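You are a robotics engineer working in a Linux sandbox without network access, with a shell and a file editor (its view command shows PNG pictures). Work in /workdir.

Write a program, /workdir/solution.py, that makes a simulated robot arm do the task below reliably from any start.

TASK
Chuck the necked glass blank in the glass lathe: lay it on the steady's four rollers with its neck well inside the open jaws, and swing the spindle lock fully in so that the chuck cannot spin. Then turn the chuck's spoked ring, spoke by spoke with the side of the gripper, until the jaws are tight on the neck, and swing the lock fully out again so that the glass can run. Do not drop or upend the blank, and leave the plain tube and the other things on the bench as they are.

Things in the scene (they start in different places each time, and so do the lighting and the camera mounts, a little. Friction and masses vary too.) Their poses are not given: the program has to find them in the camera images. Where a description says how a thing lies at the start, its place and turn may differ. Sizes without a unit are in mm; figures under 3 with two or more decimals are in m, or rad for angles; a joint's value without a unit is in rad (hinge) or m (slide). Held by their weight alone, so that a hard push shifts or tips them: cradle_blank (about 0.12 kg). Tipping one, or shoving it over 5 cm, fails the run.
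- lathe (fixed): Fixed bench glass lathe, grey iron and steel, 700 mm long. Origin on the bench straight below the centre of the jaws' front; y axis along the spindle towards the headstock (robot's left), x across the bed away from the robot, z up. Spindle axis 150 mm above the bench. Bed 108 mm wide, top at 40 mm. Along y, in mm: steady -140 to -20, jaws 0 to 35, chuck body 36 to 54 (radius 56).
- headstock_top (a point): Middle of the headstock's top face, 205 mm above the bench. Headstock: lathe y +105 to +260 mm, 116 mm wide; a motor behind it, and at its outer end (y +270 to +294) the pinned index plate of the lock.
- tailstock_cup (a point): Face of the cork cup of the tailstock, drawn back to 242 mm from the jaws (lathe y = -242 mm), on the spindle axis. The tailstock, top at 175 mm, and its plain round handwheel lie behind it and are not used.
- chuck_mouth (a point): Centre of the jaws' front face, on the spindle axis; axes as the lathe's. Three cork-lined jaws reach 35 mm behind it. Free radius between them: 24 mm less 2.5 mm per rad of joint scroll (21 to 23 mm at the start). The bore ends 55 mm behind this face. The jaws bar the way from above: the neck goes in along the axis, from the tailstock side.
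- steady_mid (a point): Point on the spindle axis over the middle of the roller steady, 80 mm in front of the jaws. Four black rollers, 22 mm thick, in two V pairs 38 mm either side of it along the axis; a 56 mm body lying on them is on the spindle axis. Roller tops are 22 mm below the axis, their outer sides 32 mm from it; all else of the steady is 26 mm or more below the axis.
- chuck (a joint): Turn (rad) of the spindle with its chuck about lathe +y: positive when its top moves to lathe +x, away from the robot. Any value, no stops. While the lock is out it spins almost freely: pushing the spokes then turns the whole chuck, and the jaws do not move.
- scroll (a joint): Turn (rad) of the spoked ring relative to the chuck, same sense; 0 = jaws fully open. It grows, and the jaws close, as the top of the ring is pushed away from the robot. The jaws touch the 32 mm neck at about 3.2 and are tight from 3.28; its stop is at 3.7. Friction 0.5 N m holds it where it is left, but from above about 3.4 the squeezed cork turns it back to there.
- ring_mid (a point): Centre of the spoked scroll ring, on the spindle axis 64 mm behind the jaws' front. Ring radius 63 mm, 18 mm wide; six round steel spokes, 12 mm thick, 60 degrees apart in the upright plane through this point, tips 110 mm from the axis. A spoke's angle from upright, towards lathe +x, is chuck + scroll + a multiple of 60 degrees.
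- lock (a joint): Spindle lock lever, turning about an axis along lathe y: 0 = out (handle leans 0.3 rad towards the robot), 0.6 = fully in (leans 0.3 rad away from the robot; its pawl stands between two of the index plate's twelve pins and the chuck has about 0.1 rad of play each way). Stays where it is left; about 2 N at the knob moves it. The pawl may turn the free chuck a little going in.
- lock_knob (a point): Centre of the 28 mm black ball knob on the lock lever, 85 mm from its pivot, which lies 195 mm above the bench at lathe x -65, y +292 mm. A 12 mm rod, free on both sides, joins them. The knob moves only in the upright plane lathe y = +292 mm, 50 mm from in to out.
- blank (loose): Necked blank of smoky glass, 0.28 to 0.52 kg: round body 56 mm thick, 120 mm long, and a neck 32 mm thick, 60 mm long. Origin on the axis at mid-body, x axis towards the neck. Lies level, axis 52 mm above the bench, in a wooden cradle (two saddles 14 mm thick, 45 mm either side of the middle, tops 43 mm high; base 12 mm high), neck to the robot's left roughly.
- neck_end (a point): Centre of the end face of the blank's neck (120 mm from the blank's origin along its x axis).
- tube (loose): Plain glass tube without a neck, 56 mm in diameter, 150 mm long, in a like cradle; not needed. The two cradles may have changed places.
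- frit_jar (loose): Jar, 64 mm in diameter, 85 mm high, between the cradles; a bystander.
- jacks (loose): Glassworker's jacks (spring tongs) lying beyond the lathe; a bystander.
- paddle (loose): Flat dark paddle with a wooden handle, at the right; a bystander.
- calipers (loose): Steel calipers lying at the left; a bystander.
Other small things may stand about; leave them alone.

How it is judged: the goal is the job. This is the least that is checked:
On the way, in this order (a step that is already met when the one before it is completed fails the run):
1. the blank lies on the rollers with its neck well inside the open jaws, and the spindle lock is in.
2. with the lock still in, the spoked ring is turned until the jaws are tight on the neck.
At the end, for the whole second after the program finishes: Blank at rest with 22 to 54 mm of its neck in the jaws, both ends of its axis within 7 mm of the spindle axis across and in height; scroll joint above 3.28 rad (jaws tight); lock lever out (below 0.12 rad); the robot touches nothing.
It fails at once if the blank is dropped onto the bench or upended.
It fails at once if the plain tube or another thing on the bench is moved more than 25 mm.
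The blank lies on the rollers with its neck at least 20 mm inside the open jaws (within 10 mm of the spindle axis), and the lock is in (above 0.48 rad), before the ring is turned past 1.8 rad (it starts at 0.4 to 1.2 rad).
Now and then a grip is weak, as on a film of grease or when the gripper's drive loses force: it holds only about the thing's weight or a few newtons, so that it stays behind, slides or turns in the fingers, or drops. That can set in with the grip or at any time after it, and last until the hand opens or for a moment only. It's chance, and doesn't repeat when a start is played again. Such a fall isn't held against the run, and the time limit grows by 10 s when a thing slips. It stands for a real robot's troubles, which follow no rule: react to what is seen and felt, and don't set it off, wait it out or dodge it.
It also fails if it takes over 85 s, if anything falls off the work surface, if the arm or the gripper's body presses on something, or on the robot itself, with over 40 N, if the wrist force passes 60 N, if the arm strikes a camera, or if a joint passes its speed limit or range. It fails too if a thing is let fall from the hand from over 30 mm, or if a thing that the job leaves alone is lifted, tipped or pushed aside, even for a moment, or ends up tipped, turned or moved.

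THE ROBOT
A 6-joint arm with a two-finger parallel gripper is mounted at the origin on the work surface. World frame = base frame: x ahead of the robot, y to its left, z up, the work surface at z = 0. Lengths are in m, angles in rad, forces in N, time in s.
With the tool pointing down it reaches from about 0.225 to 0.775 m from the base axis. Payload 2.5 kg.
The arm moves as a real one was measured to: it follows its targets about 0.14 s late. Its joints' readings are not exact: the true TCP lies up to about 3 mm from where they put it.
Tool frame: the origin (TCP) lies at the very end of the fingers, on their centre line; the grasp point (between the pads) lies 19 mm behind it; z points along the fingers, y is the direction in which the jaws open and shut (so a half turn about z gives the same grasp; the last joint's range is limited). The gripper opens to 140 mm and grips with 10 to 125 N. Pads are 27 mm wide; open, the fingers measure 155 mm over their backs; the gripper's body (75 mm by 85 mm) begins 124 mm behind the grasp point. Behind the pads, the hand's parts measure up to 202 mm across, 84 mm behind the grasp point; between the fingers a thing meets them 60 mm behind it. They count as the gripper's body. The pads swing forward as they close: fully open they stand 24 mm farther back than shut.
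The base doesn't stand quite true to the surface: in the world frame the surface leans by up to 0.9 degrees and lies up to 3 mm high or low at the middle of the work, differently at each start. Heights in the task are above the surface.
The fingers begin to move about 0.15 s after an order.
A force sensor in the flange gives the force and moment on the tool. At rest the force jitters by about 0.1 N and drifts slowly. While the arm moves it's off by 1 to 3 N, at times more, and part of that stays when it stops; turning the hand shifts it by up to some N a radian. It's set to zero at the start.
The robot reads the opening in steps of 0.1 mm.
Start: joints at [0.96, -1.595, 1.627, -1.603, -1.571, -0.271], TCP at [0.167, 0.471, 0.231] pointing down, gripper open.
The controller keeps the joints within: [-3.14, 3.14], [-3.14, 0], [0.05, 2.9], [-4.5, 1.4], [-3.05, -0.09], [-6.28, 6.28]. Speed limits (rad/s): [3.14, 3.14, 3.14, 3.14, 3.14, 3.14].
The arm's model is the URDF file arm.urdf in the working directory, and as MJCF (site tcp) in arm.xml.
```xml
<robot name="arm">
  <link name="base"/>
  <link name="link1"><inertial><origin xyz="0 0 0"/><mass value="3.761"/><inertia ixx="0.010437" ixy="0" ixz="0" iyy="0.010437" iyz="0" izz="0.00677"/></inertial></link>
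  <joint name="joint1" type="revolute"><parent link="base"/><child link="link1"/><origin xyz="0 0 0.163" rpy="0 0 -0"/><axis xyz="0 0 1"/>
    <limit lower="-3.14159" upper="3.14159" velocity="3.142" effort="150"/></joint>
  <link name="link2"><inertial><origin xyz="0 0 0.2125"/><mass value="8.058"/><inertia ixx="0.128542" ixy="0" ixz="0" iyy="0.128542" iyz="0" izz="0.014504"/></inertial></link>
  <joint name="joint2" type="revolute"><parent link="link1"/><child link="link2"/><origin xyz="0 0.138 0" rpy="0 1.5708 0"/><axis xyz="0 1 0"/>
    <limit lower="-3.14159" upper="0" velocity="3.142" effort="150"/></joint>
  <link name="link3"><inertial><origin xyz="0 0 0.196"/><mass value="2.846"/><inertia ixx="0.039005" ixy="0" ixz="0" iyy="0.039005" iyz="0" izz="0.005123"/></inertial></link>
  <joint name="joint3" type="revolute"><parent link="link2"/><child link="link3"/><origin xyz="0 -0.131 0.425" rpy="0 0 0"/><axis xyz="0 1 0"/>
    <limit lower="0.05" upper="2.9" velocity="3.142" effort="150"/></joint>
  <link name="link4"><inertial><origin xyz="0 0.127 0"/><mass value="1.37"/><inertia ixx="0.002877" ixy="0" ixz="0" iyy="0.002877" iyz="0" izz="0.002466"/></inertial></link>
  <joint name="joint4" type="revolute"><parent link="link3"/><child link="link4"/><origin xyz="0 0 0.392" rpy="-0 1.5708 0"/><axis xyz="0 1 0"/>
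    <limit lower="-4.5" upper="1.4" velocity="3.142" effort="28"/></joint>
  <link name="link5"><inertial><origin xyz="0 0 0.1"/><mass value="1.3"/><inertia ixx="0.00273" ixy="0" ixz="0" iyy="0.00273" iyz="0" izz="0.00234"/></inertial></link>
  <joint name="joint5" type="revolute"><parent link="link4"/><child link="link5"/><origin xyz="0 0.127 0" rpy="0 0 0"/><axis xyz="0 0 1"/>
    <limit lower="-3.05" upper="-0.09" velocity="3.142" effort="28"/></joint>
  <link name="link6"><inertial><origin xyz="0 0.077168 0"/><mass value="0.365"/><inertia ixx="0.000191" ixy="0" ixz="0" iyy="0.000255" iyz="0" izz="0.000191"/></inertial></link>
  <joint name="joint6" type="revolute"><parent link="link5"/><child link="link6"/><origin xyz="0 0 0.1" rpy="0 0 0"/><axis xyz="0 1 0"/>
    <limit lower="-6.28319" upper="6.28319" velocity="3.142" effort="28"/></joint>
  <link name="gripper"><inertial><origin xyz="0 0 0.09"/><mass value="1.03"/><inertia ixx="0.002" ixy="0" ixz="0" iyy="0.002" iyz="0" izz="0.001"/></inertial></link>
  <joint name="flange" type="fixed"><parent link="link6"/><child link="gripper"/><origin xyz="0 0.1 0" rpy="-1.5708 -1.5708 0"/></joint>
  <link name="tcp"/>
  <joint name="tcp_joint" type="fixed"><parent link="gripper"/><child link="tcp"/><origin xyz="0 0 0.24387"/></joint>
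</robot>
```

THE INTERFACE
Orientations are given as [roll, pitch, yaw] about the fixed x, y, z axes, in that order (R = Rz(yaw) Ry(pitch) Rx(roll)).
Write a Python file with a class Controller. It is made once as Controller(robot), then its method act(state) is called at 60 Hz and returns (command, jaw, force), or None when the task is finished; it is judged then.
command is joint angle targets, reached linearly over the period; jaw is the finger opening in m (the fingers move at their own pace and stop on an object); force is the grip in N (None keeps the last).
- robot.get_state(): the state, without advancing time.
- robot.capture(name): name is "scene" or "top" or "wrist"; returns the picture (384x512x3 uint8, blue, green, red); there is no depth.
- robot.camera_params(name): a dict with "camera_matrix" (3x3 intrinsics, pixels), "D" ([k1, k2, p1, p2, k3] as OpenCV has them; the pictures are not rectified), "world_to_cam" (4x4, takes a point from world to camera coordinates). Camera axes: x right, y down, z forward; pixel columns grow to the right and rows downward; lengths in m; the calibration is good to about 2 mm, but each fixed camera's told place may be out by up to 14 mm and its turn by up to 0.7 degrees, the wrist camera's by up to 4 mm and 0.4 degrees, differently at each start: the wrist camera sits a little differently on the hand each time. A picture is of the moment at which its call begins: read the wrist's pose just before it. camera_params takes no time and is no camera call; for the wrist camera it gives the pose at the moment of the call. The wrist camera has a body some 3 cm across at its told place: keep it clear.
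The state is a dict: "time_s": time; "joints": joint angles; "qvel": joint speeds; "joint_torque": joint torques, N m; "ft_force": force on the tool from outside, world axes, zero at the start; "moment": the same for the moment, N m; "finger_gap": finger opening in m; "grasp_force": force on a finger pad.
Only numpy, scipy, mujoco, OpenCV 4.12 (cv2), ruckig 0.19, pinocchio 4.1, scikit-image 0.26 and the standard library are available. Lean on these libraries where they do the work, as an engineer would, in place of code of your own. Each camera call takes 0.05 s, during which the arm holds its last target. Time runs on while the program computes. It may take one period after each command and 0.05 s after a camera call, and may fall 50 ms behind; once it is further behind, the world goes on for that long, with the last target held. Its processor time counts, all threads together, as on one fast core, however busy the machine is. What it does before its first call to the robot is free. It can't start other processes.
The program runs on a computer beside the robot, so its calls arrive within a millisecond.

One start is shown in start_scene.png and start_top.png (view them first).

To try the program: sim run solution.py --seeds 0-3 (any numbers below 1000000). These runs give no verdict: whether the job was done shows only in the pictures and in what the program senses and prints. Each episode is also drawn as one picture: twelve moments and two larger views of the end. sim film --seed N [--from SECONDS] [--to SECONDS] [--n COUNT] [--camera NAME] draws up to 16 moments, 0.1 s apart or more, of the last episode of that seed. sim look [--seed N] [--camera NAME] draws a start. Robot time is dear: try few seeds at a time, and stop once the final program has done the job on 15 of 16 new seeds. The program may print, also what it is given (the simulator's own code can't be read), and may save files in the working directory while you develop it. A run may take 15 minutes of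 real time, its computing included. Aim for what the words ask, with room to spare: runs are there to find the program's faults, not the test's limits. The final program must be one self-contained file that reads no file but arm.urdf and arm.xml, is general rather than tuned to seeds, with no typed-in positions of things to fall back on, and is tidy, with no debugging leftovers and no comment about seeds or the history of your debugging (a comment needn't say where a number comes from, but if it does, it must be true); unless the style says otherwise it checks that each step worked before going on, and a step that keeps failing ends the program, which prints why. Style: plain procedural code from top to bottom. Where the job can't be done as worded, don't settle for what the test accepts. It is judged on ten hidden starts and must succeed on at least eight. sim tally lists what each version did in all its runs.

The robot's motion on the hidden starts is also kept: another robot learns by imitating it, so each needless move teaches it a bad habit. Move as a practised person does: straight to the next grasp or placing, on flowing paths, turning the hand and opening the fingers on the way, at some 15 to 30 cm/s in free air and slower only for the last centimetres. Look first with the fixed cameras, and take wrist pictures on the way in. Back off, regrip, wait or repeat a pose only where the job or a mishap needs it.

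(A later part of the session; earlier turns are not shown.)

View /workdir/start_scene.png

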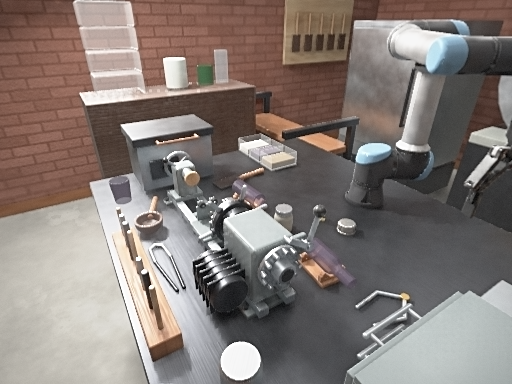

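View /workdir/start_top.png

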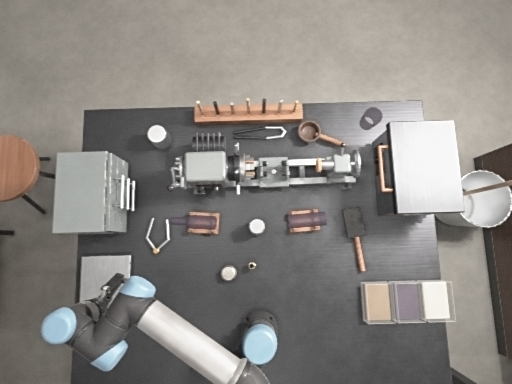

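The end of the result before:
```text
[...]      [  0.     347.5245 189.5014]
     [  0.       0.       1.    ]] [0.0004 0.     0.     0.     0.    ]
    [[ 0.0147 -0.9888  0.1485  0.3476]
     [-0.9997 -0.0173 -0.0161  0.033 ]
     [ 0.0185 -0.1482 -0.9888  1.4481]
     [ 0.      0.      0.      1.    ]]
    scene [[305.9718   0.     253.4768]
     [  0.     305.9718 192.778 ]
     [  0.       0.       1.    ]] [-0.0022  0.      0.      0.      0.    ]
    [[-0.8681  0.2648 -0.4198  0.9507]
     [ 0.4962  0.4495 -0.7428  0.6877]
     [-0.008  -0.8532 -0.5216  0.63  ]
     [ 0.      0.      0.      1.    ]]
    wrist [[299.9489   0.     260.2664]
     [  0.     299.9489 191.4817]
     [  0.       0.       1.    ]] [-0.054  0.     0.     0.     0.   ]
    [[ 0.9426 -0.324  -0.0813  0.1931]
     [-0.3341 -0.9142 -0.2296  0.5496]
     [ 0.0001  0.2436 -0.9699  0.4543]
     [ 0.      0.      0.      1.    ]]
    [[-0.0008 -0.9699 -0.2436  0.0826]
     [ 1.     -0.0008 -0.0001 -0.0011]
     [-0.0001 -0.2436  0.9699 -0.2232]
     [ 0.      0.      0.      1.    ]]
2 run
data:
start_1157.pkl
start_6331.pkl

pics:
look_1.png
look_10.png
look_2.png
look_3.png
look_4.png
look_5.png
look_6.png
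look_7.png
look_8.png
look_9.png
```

```bash
cd /workdir; cat > dev/v.py <<'E'
import numpy as np, cv2, pickle
np.set_printoptions(precision=4,suppress=True,linewidth=160)
def proj(p,P):
    W=np.array(p['world_to_cam']);K=np.array(p['camera_matrix']);c=P@W[:3,:3].T+W[:3,3]
    u=c[...,:2]/c[...,2:];u=u*(1+p['D'][0]*(u**2).sum(-1,keepdims=True))
    return u*[K[0,0],K[1,1]]+K[:2,2]
def back(p,uv,z):
    K=np.array(p['camera_matrix']);C=np.linalg.inv(p['world_to_cam'])
    u=cv2.undistortPoints(np.array(uv,float).reshape(-1,1,2),K,np.array(p['D'],float)).reshape(-1,2)
    d=np.c_[u,np.ones(len(u))]@C[:3,:3].T
    return C[:3,3]+d*((z-C[2,3])/d[:,2])[:,None]
def ortho(p,im,z,xr,yr,res,T=np.eye(4),grid=0.05):
    xs=np.arange(xr[1],xr[0],-res);ys=np.arange(yr[1],yr[0],-res)
    X,Y=np.meshgrid(xs,ys,indexing='ij');P=np.stack([X,Y,0*X+z],-1)@T[:3,:3].T+T[:3,3]
    uv=proj(p,P).astype(np.float32);o=cv2.remap(im,uv[...,0],uv[...,1],cv2.INTER_CUBIC)
    if grid:
        g=o.copy()
        for x in np.arange(np.ceil(xr[0]/grid),xr[1]/grid)*grid:
            r=int(round((xr[1]-x)/res));cv2.line(g,(0,r),(o.shape[1],r),(0,255,0),1);cv2.putText(o,f'{x*1000:.0f}',(2,r-2),0,.45,(0,255,255),1)
        for y in np.arange(np.ceil(yr[0]/grid),yr[1]/grid)*grid:
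            c=int(round((yr[1]-y)/res));cv2.line(g,(c,0),(c,o.shape[0]),(0,255,0),1);cv2.putText(o,f'{y*1000:.0f}',(c+2,12),0,.45,(0,255,255),1)
        o=cv2.addWeighted(o,.75,g,.25,0)
    return o
E
python3 -c "
import sys;sys.path.insert(0,'dev')
from v import *
o=[ortho(*pickle.load(open(f'data/start_{k}.pkl','rb'))['top'],0.15,(0.2,0.8),(-0.55,0.5),0.001) for k in (6331,1157)]
cv2.imwrite('/tmp/m.png',np.vstack(o))"
```

View /tmp/m.png

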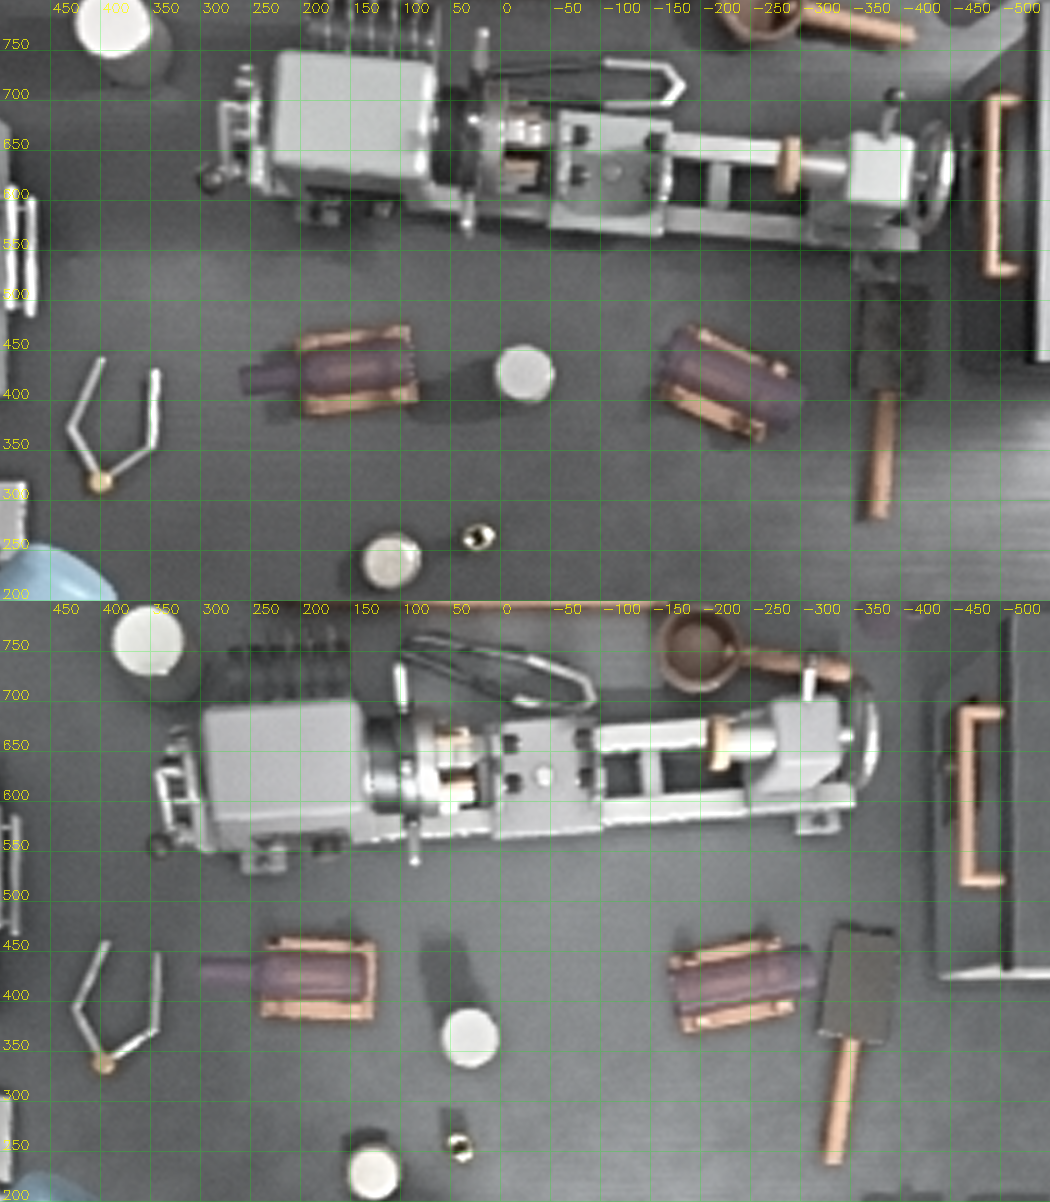

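```bash
cd /workdir; cat > dev/survey.py <<'E'
import numpy as np, pickle, mujoco, ruckig
from scipy.spatial.transform import Rotation as Rot
M=mujoco.MjModel.from_xml_path('arm.xml');D=mujoco.MjData(M)
DOWN=np.array([[0,1,0],[1,0,0],[0,0,-1.]])
def fk(q):
    D.qpos[:]=q;mujoco.mj_kinematics(M,D);return D.site_xpos[0].copy(),D.site_xmat[0].reshape(3,3).copy()
def ik(x,q):
    R=Rot.from_rotvec(x[3:]).as_matrix()@DOWN;J=np.zeros((6,6));q=q.copy()
    for _ in range(4):
        p,r=fk(q);mujoco.mj_comPos(M,D);mujoco.mj_jacSite(M,D,J[:3],J[3:],0)
        q+=np.linalg.solve(J.T@J+1e-6*np.eye(6),J.T@np.r_[x[:3]-p,Rot.from_matrix(R@r.T).as_rotvec()])
    return q
class Controller:
    def __init__(s,robot):
        s.r=robot;s.st=robot.get_state();s.g=s.job();s.log=[];s.pics=[]
    def act(s,st):
        s.st=st;c=next(s.g,None)
        if c is not None: s.log.append((st,s.x.copy()))
        return c
    def snap(s,n='wrist'):
        st=s.r.get_state();p=s.r.camera_params(n);s.pics.append((n,p,s.r.capture(n),st))
    def job(s):
        s.q=np.array(s.st['joints']);p,R=fk(s.q);s.x=np.r_[p,Rot.from_matrix(R@DOWN.T).as_rotvec()]
        s.snap('top');s.snap('scene');s.snap()
        o=ruckig.Ruckig(6,1/60);i=ruckig.InputParameter(6);out=ruckig.OutputParameter(6)
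        i.current_position=s.x;i.max_velocity=[.25]*3+[1]*3;i.max_acceleration=[.8]*3+[3]*3;i.max_jerk=[5]*3+[20]*3
        for k,(x,jaw) in enumerate([([.40,.25,.30,0,0,0],.14),([.43,.19,.16,0,0,0],.1),([.45,.19,.33,0,0,0],.1),([.60,.25,.33,0,0,0],.056),([.64,.05,.32,0,0,0],0),([.64,-.10,.30,0,0,0],0),([.64,-.11,.2,0,0,0],.056),([.52,-.11,.25,0,0,0],.14),([.50,-.11,.25,0,-.5,0],.14),([.50,.1,.25,0,-.5,0],.14),([.45,-.2,.3,0,0,0],.14),([.43,-.22,.16,0,0,0],.1)]):
            i.target_position=x;n=0
            while True:
                r=o.update(i,out);out.pass_to_input(i);s.x=np.array(out.new_position);s.q=ik(s.x,s.q);n+=1
                yield s.q,jaw,40
                if n==35 and k in(0,4,10): s.snap()
                if r==ruckig.Result.Finished:break
            for _ in range(24): yield s.q,jaw,40
            s.snap()
        key=int(abs(np.array(s.pics[0][1]['world_to_cam'])[0,3])*1e6)
        pickle.dump((s.pics,s.log),open(f'data/survey_{key}.pkl','wb'));print(key)
E
sim run dev/survey.py --seeds 0-1; python3 -c "
import pickle,cv2,numpy as np
P,L=pickle.load(open('data/survey_6331.pkl','rb'))
I=[p[2] for p in P[2:]]
cv2.imwrite('/tmp/m.png',np.vstack([np.hstack(I[i:i+4]) for i in range(0,16,4)]))"
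```

View /tmp/m.png

```text
seed 0: ran (20.95 s)
  peaks (forces smoothed over 0.04 s; joint_speed as a share of its limit): {'wrist_N': 2.14, 'joint_speed': 0.33}
  printed:
    6331
seed 1: ran (20.95 s)
  peaks (forces smoothed over 0.04 s; joint_speed as a share of its limit): {'wrist_N': 2.14, 'joint_speed': 0.33}
  printed:
    1157
seed 0 drawn, picture: /workdir/pics/film_4_0.png
seed 1 drawn, picture: /workdir/pics/film_4_1.png
2 run
```

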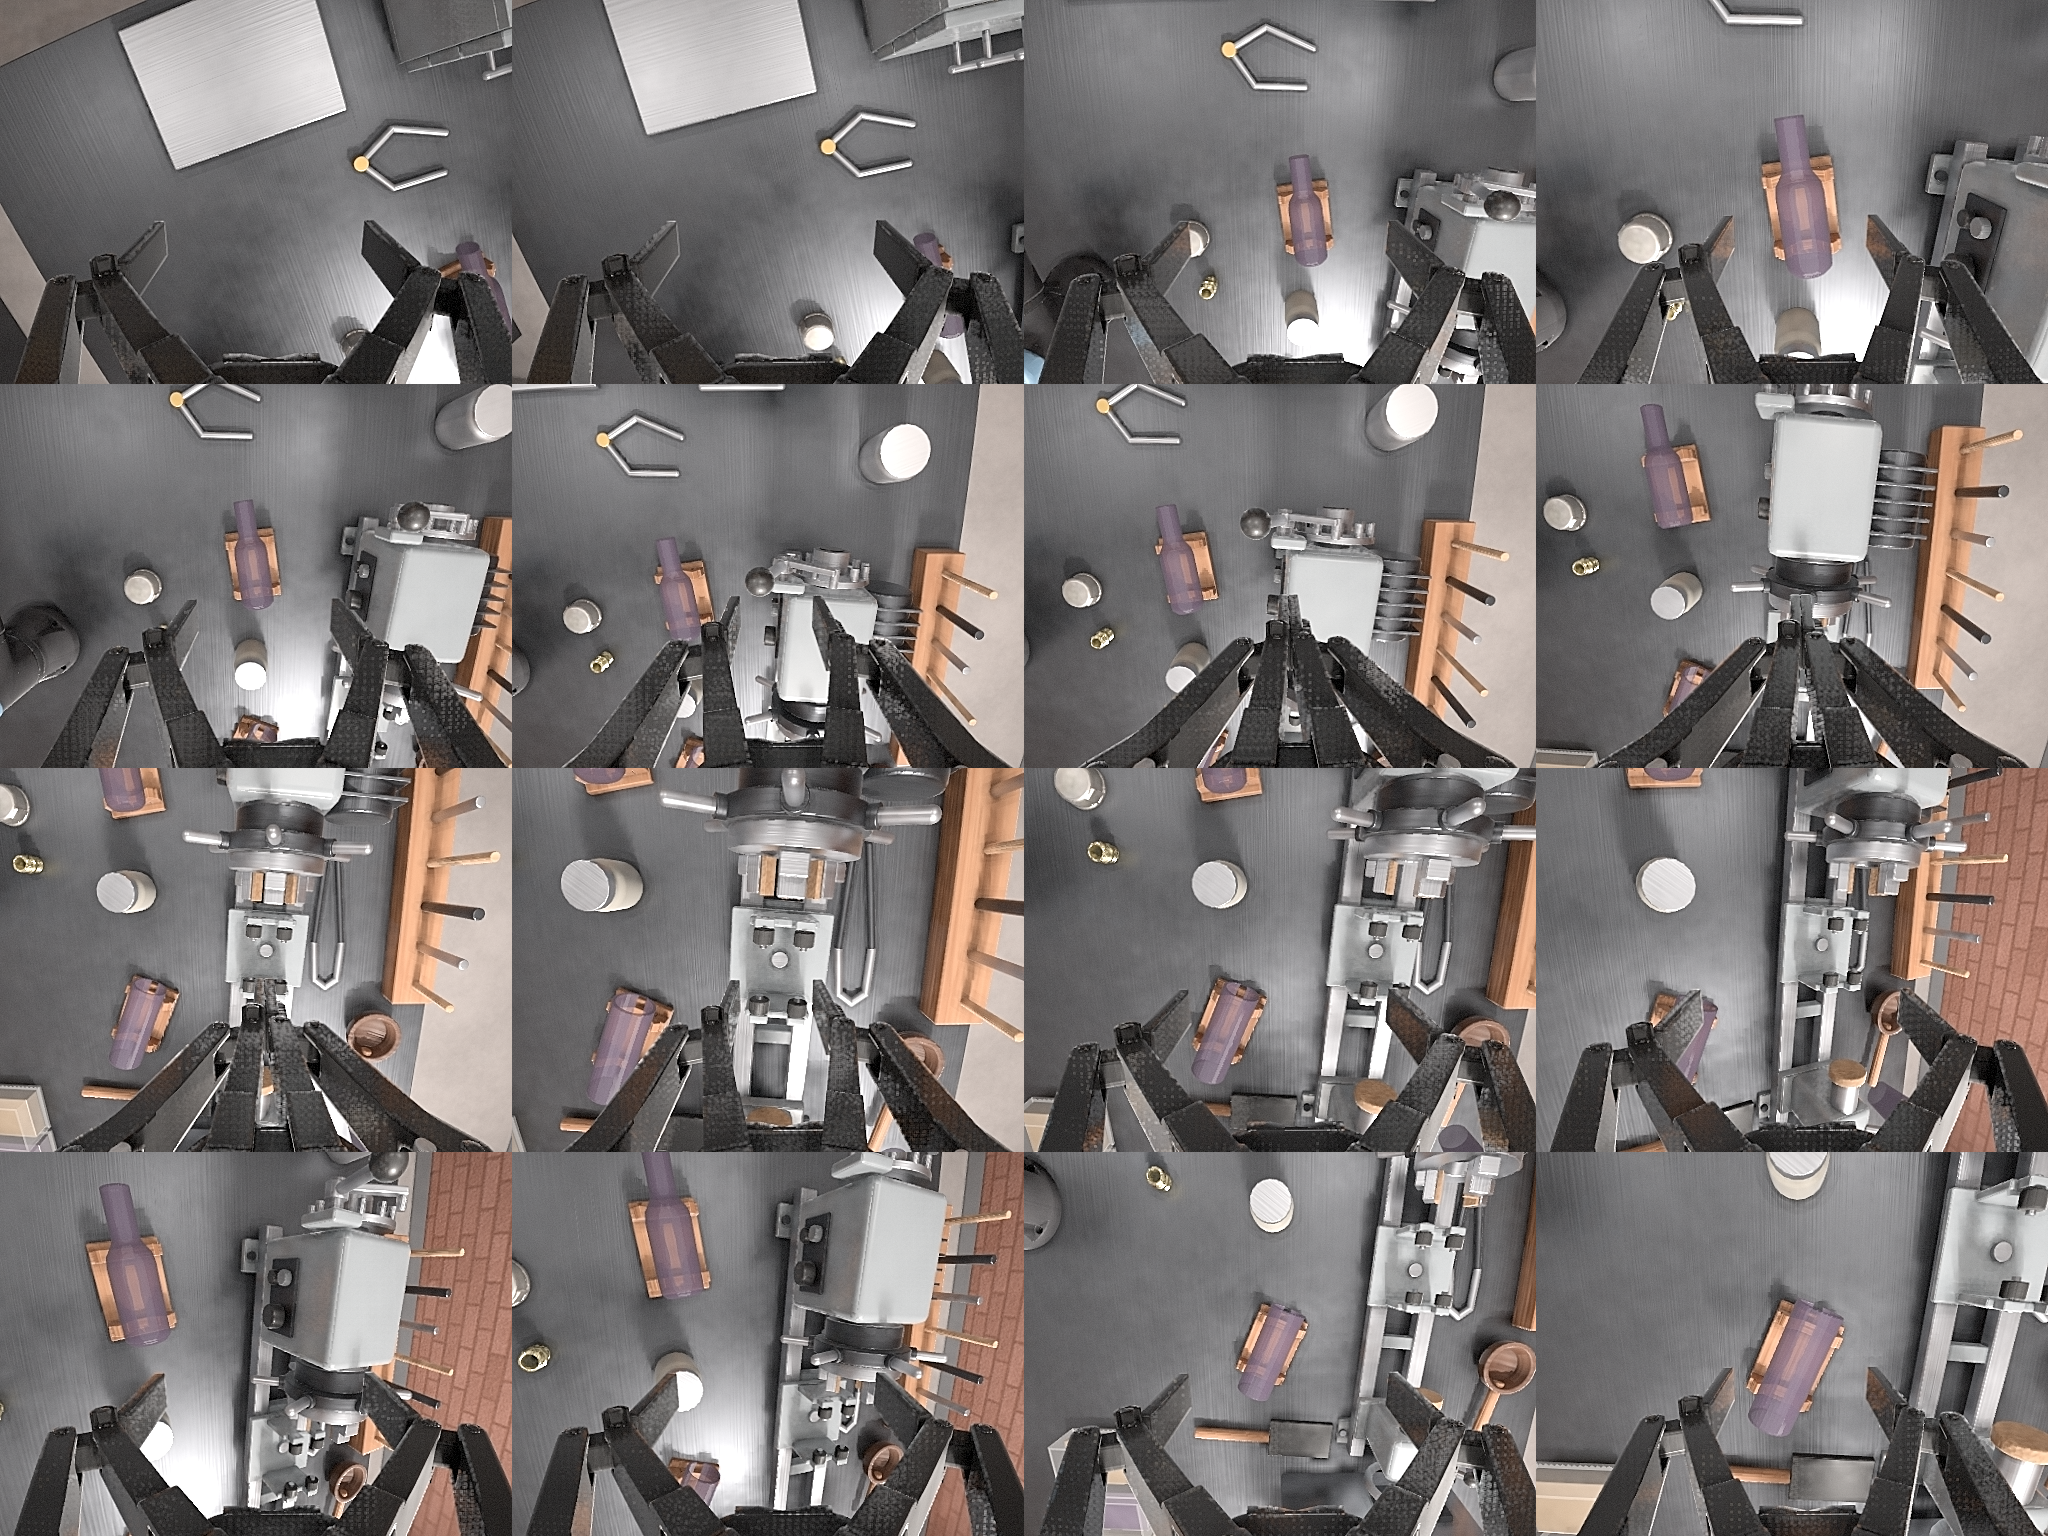

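```bash
cd /workdir; python3 -c "
import pickle,cv2,numpy as np
P,L=pickle.load(open('data/survey_6331.pkl','rb'))
I=[p[2] for p in P[2:]]
f=lambda k,x,y:cv2.resize(I[k][y:y+280,x:x+240],None,fx=4,fy=4,interpolation=cv2.INTER_CUBIC)
cv2.imwrite('/tmp/m.png',np.hstack([f(9,150,0),f(10,270,0)]))
cv2.imwrite('/tmp/m2.png',np.hstack([f(12,200,20),f(3,170,60)]))
t=np.array([l[0]['time_s'] for l in L]);F=np.array([l[0]['ft_force'] for l in L]);print(np.round(np.c_[t,F,[l[0]['moment'] for l in L],[l[0]['finger_gap'] for l in L]],2)[::30])
"
```

View /tmp/m.png

View /tmp/m2.png

View /workdir/pics/film_4_0.png

```text
[[ 0.000e+00  0.000e+00  0.000e+00  0.000e+00 -0.000e+00 -0.000e+00
   0.000e+00  1.400e-01]
 [ 6.500e-01 -2.460e+00  3.000e+00  8.000e-02  9.000e-02  1.300e-01
   1.000e-02  1.400e-01]
 [ 1.200e+00 -1.230e+00  2.190e+00 -9.100e-01  1.000e-02  7.000e-02
   0.000e+00  1.400e-01]
 [ 1.700e+00 -3.790e+00  2.600e-01 -3.700e-01 -4.000e-02  9.000e-02
   1.000e-02  1.400e-01]
 [ 2.250e+00 -4.100e+00  1.180e+00 -3.000e-02  8.000e-02  1.400e-01
   0.000e+00  1.300e-01]
 [ 2.750e+00 -2.890e+00  1.720e+00 -1.290e+00  2.000e-02  1.500e-01
   0.000e+00  1.000e-01]
 [ 3.250e+00 -3.700e+00 -1.000e-02  4.000e-01 -2.000e-02  1.200e-01
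   0.000e+00  1.000e-01]
 [ 3.800e+00 -3.840e+00 -1.100e-01 -6.100e-01  0.000e+00  1.600e-01
   2.000e-02  1.000e-01]
 [ 4.300e+00 -3.220e+00 -3.700e-01 -9.000e-02 -1.000e-02  1.000e-01
   1.000e-02  1.000e-01]
 [ 4.800e+00 -3.990e+00  7.000e-02 -7.200e-01 -0.000e+00  1.200e-01
  -0.000e+00  1.000e-01]
 [ 5.350e+00 -4.310e+00 -2.000e-02 -3.500e-01 -5.000e-02  1.700e-01
   1.000e-02  9.000e-02]
 [ 5.850e+00 -3.810e+00 -5.100e-01 -4.900e-01  1.000e-02  1.400e-01
   2.000e-02  6.000e-02]
 [ 6.350e+00 -3.900e+00  3.600e-01  2.300e-01  4.000e-02  9.000e-02
   1.000e-02  6.000e-02]
 [ 6.900e+00 -4.750e+00  7.700e-01  1.120e+00  9.000e-02  1.800e-01
   1.000e-02  5.000e-02]
 [ 7.450e+00 -4.480e+00  2.920e+00 -1.600e-01  1.200e-01  1.400e-01
   2.000e-02  0.000e+00]
 [ 7.950e+00 -4.440e+00 -8.000e-02  4.600e-01 -1.200e-01  1.200e-01
   1.000e-02  0.000e+00]
 [ 8.500e+00 -3.880e+00  6.800e-01  2.200e-01  1.000e-02  1.500e-01
   1.000e-02  0.000e+00]
 [ 9.000e+00 -4.160e+00 -7.000e-02  1.300e+00  1.100e-01  1.500e-01
   2.000e-02  0.000e+00]
 [ 9.500e+00 -4.130e+00 -2.000e-01  2.000e-02 -1.200e-01  1.100e-01
   1.000e-02  0.000e+00]
 [ 1.005e+01 -3.890e+00  2.000e-02  2.100e-01 -0.000e+00  1.400e-01
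   1.000e-02  0.000e+00]
 [ 1.055e+01 -3.010e+00 -1.300e-01  1.640e+00 -1.000e-02  1.400e-01
   1.000e-02  6.000e-02]
 [ 1.105e+01 -3.240e+00  3.700e-01 -5.000e-02 -3.000e-02  1.200e-01
   1.000e-02  6.000e-02]
 [ 1.160e+01 -3.390e+00  2.900e-01 -3.100e-01 -0.000e+00  4.000e-02
  -1.000e-02  7.000e-02]
 [ 1.210e+01 -4.040e+00  1.800e-01 -9.700e-01 -2.000e-02  2.100e-01
   1.000e-02  1.400e-01]
 [ 1.260e+01 -2.870e+00  4.600e-01 -1.100e-01  2.000e-02  1.000e-01
  -1.000e-02  1.400e-01]
 [ 1.315e+01 -1.660e+00 -2.000e-01 -2.500e-01 -0.000e+00  1.000e-01
   0.000e+00  1.400e-01]
 [ 1.365e+01 -4.200e+00 -1.400e-01 -1.510e+00 -3.000e-02  1.030e+00
   2.000e-02  1.400e-01]
 [ 1.415e+01 -3.050e+00  7.800e-01 -4.400e-01  0.000e+00  1.030e+00
   2.000e-02  1.400e-01]
 [ 1.470e+01 -3.050e+00 -8.200e-01 -1.580e+00 -1.100e-01  1.040e+00
  -1.000e-02  1.400e-01]
 [ 1.520e+01 -2.680e+00 -6.000e-01 -8.800e-01 -0.000e+00  1.020e+00
   3.000e-02  1.400e-01]
 [ 1.570e+01 -2.540e+00  5.000e-02 -6.800e-01  1.000e-02  1.000e+00
   4.000e-02  1.400e-01]
 [ 1.625e+01 -2.840e+00  4.000e-01 -1.020e+00  8.000e-02  1.060e+00
   6.000e-02  1.400e-01]
 [ 1.680e+01 -2.720e+00  1.830e+00 -4.700e-01  7.000e-02  7.400e-01
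   3.000e-02  1.400e-01]
 [ 1.730e+01 -5.460e+00  1.400e+00 -3.400e-01  3.000e-02  4.000e-01
   0.000e+00  1.400e-01]
 [ 1.780e+01 -3.540e+00  6.200e-01  5.800e-01 -3.000e-02  1.500e-01
   1.000e-02  1.400e-01]
 [ 1.835e+01 -2.940e+00  5.600e-01  2.900e-01  3.000e-02  8.000e-02
  -0.000e+00  1.300e-01]
 [ 1.885e+01 -4.340e+00  1.650e+00 -3.500e-01 -3.000e-02  1.100e-01
   0.000e+00  1.000e-01]
 [ 1.935e+01 -3.990e+00  9.000e-02 -4.500e-01 -0.000e+00  1.600e-01
   2.000e-02  1.000e-01]]
```

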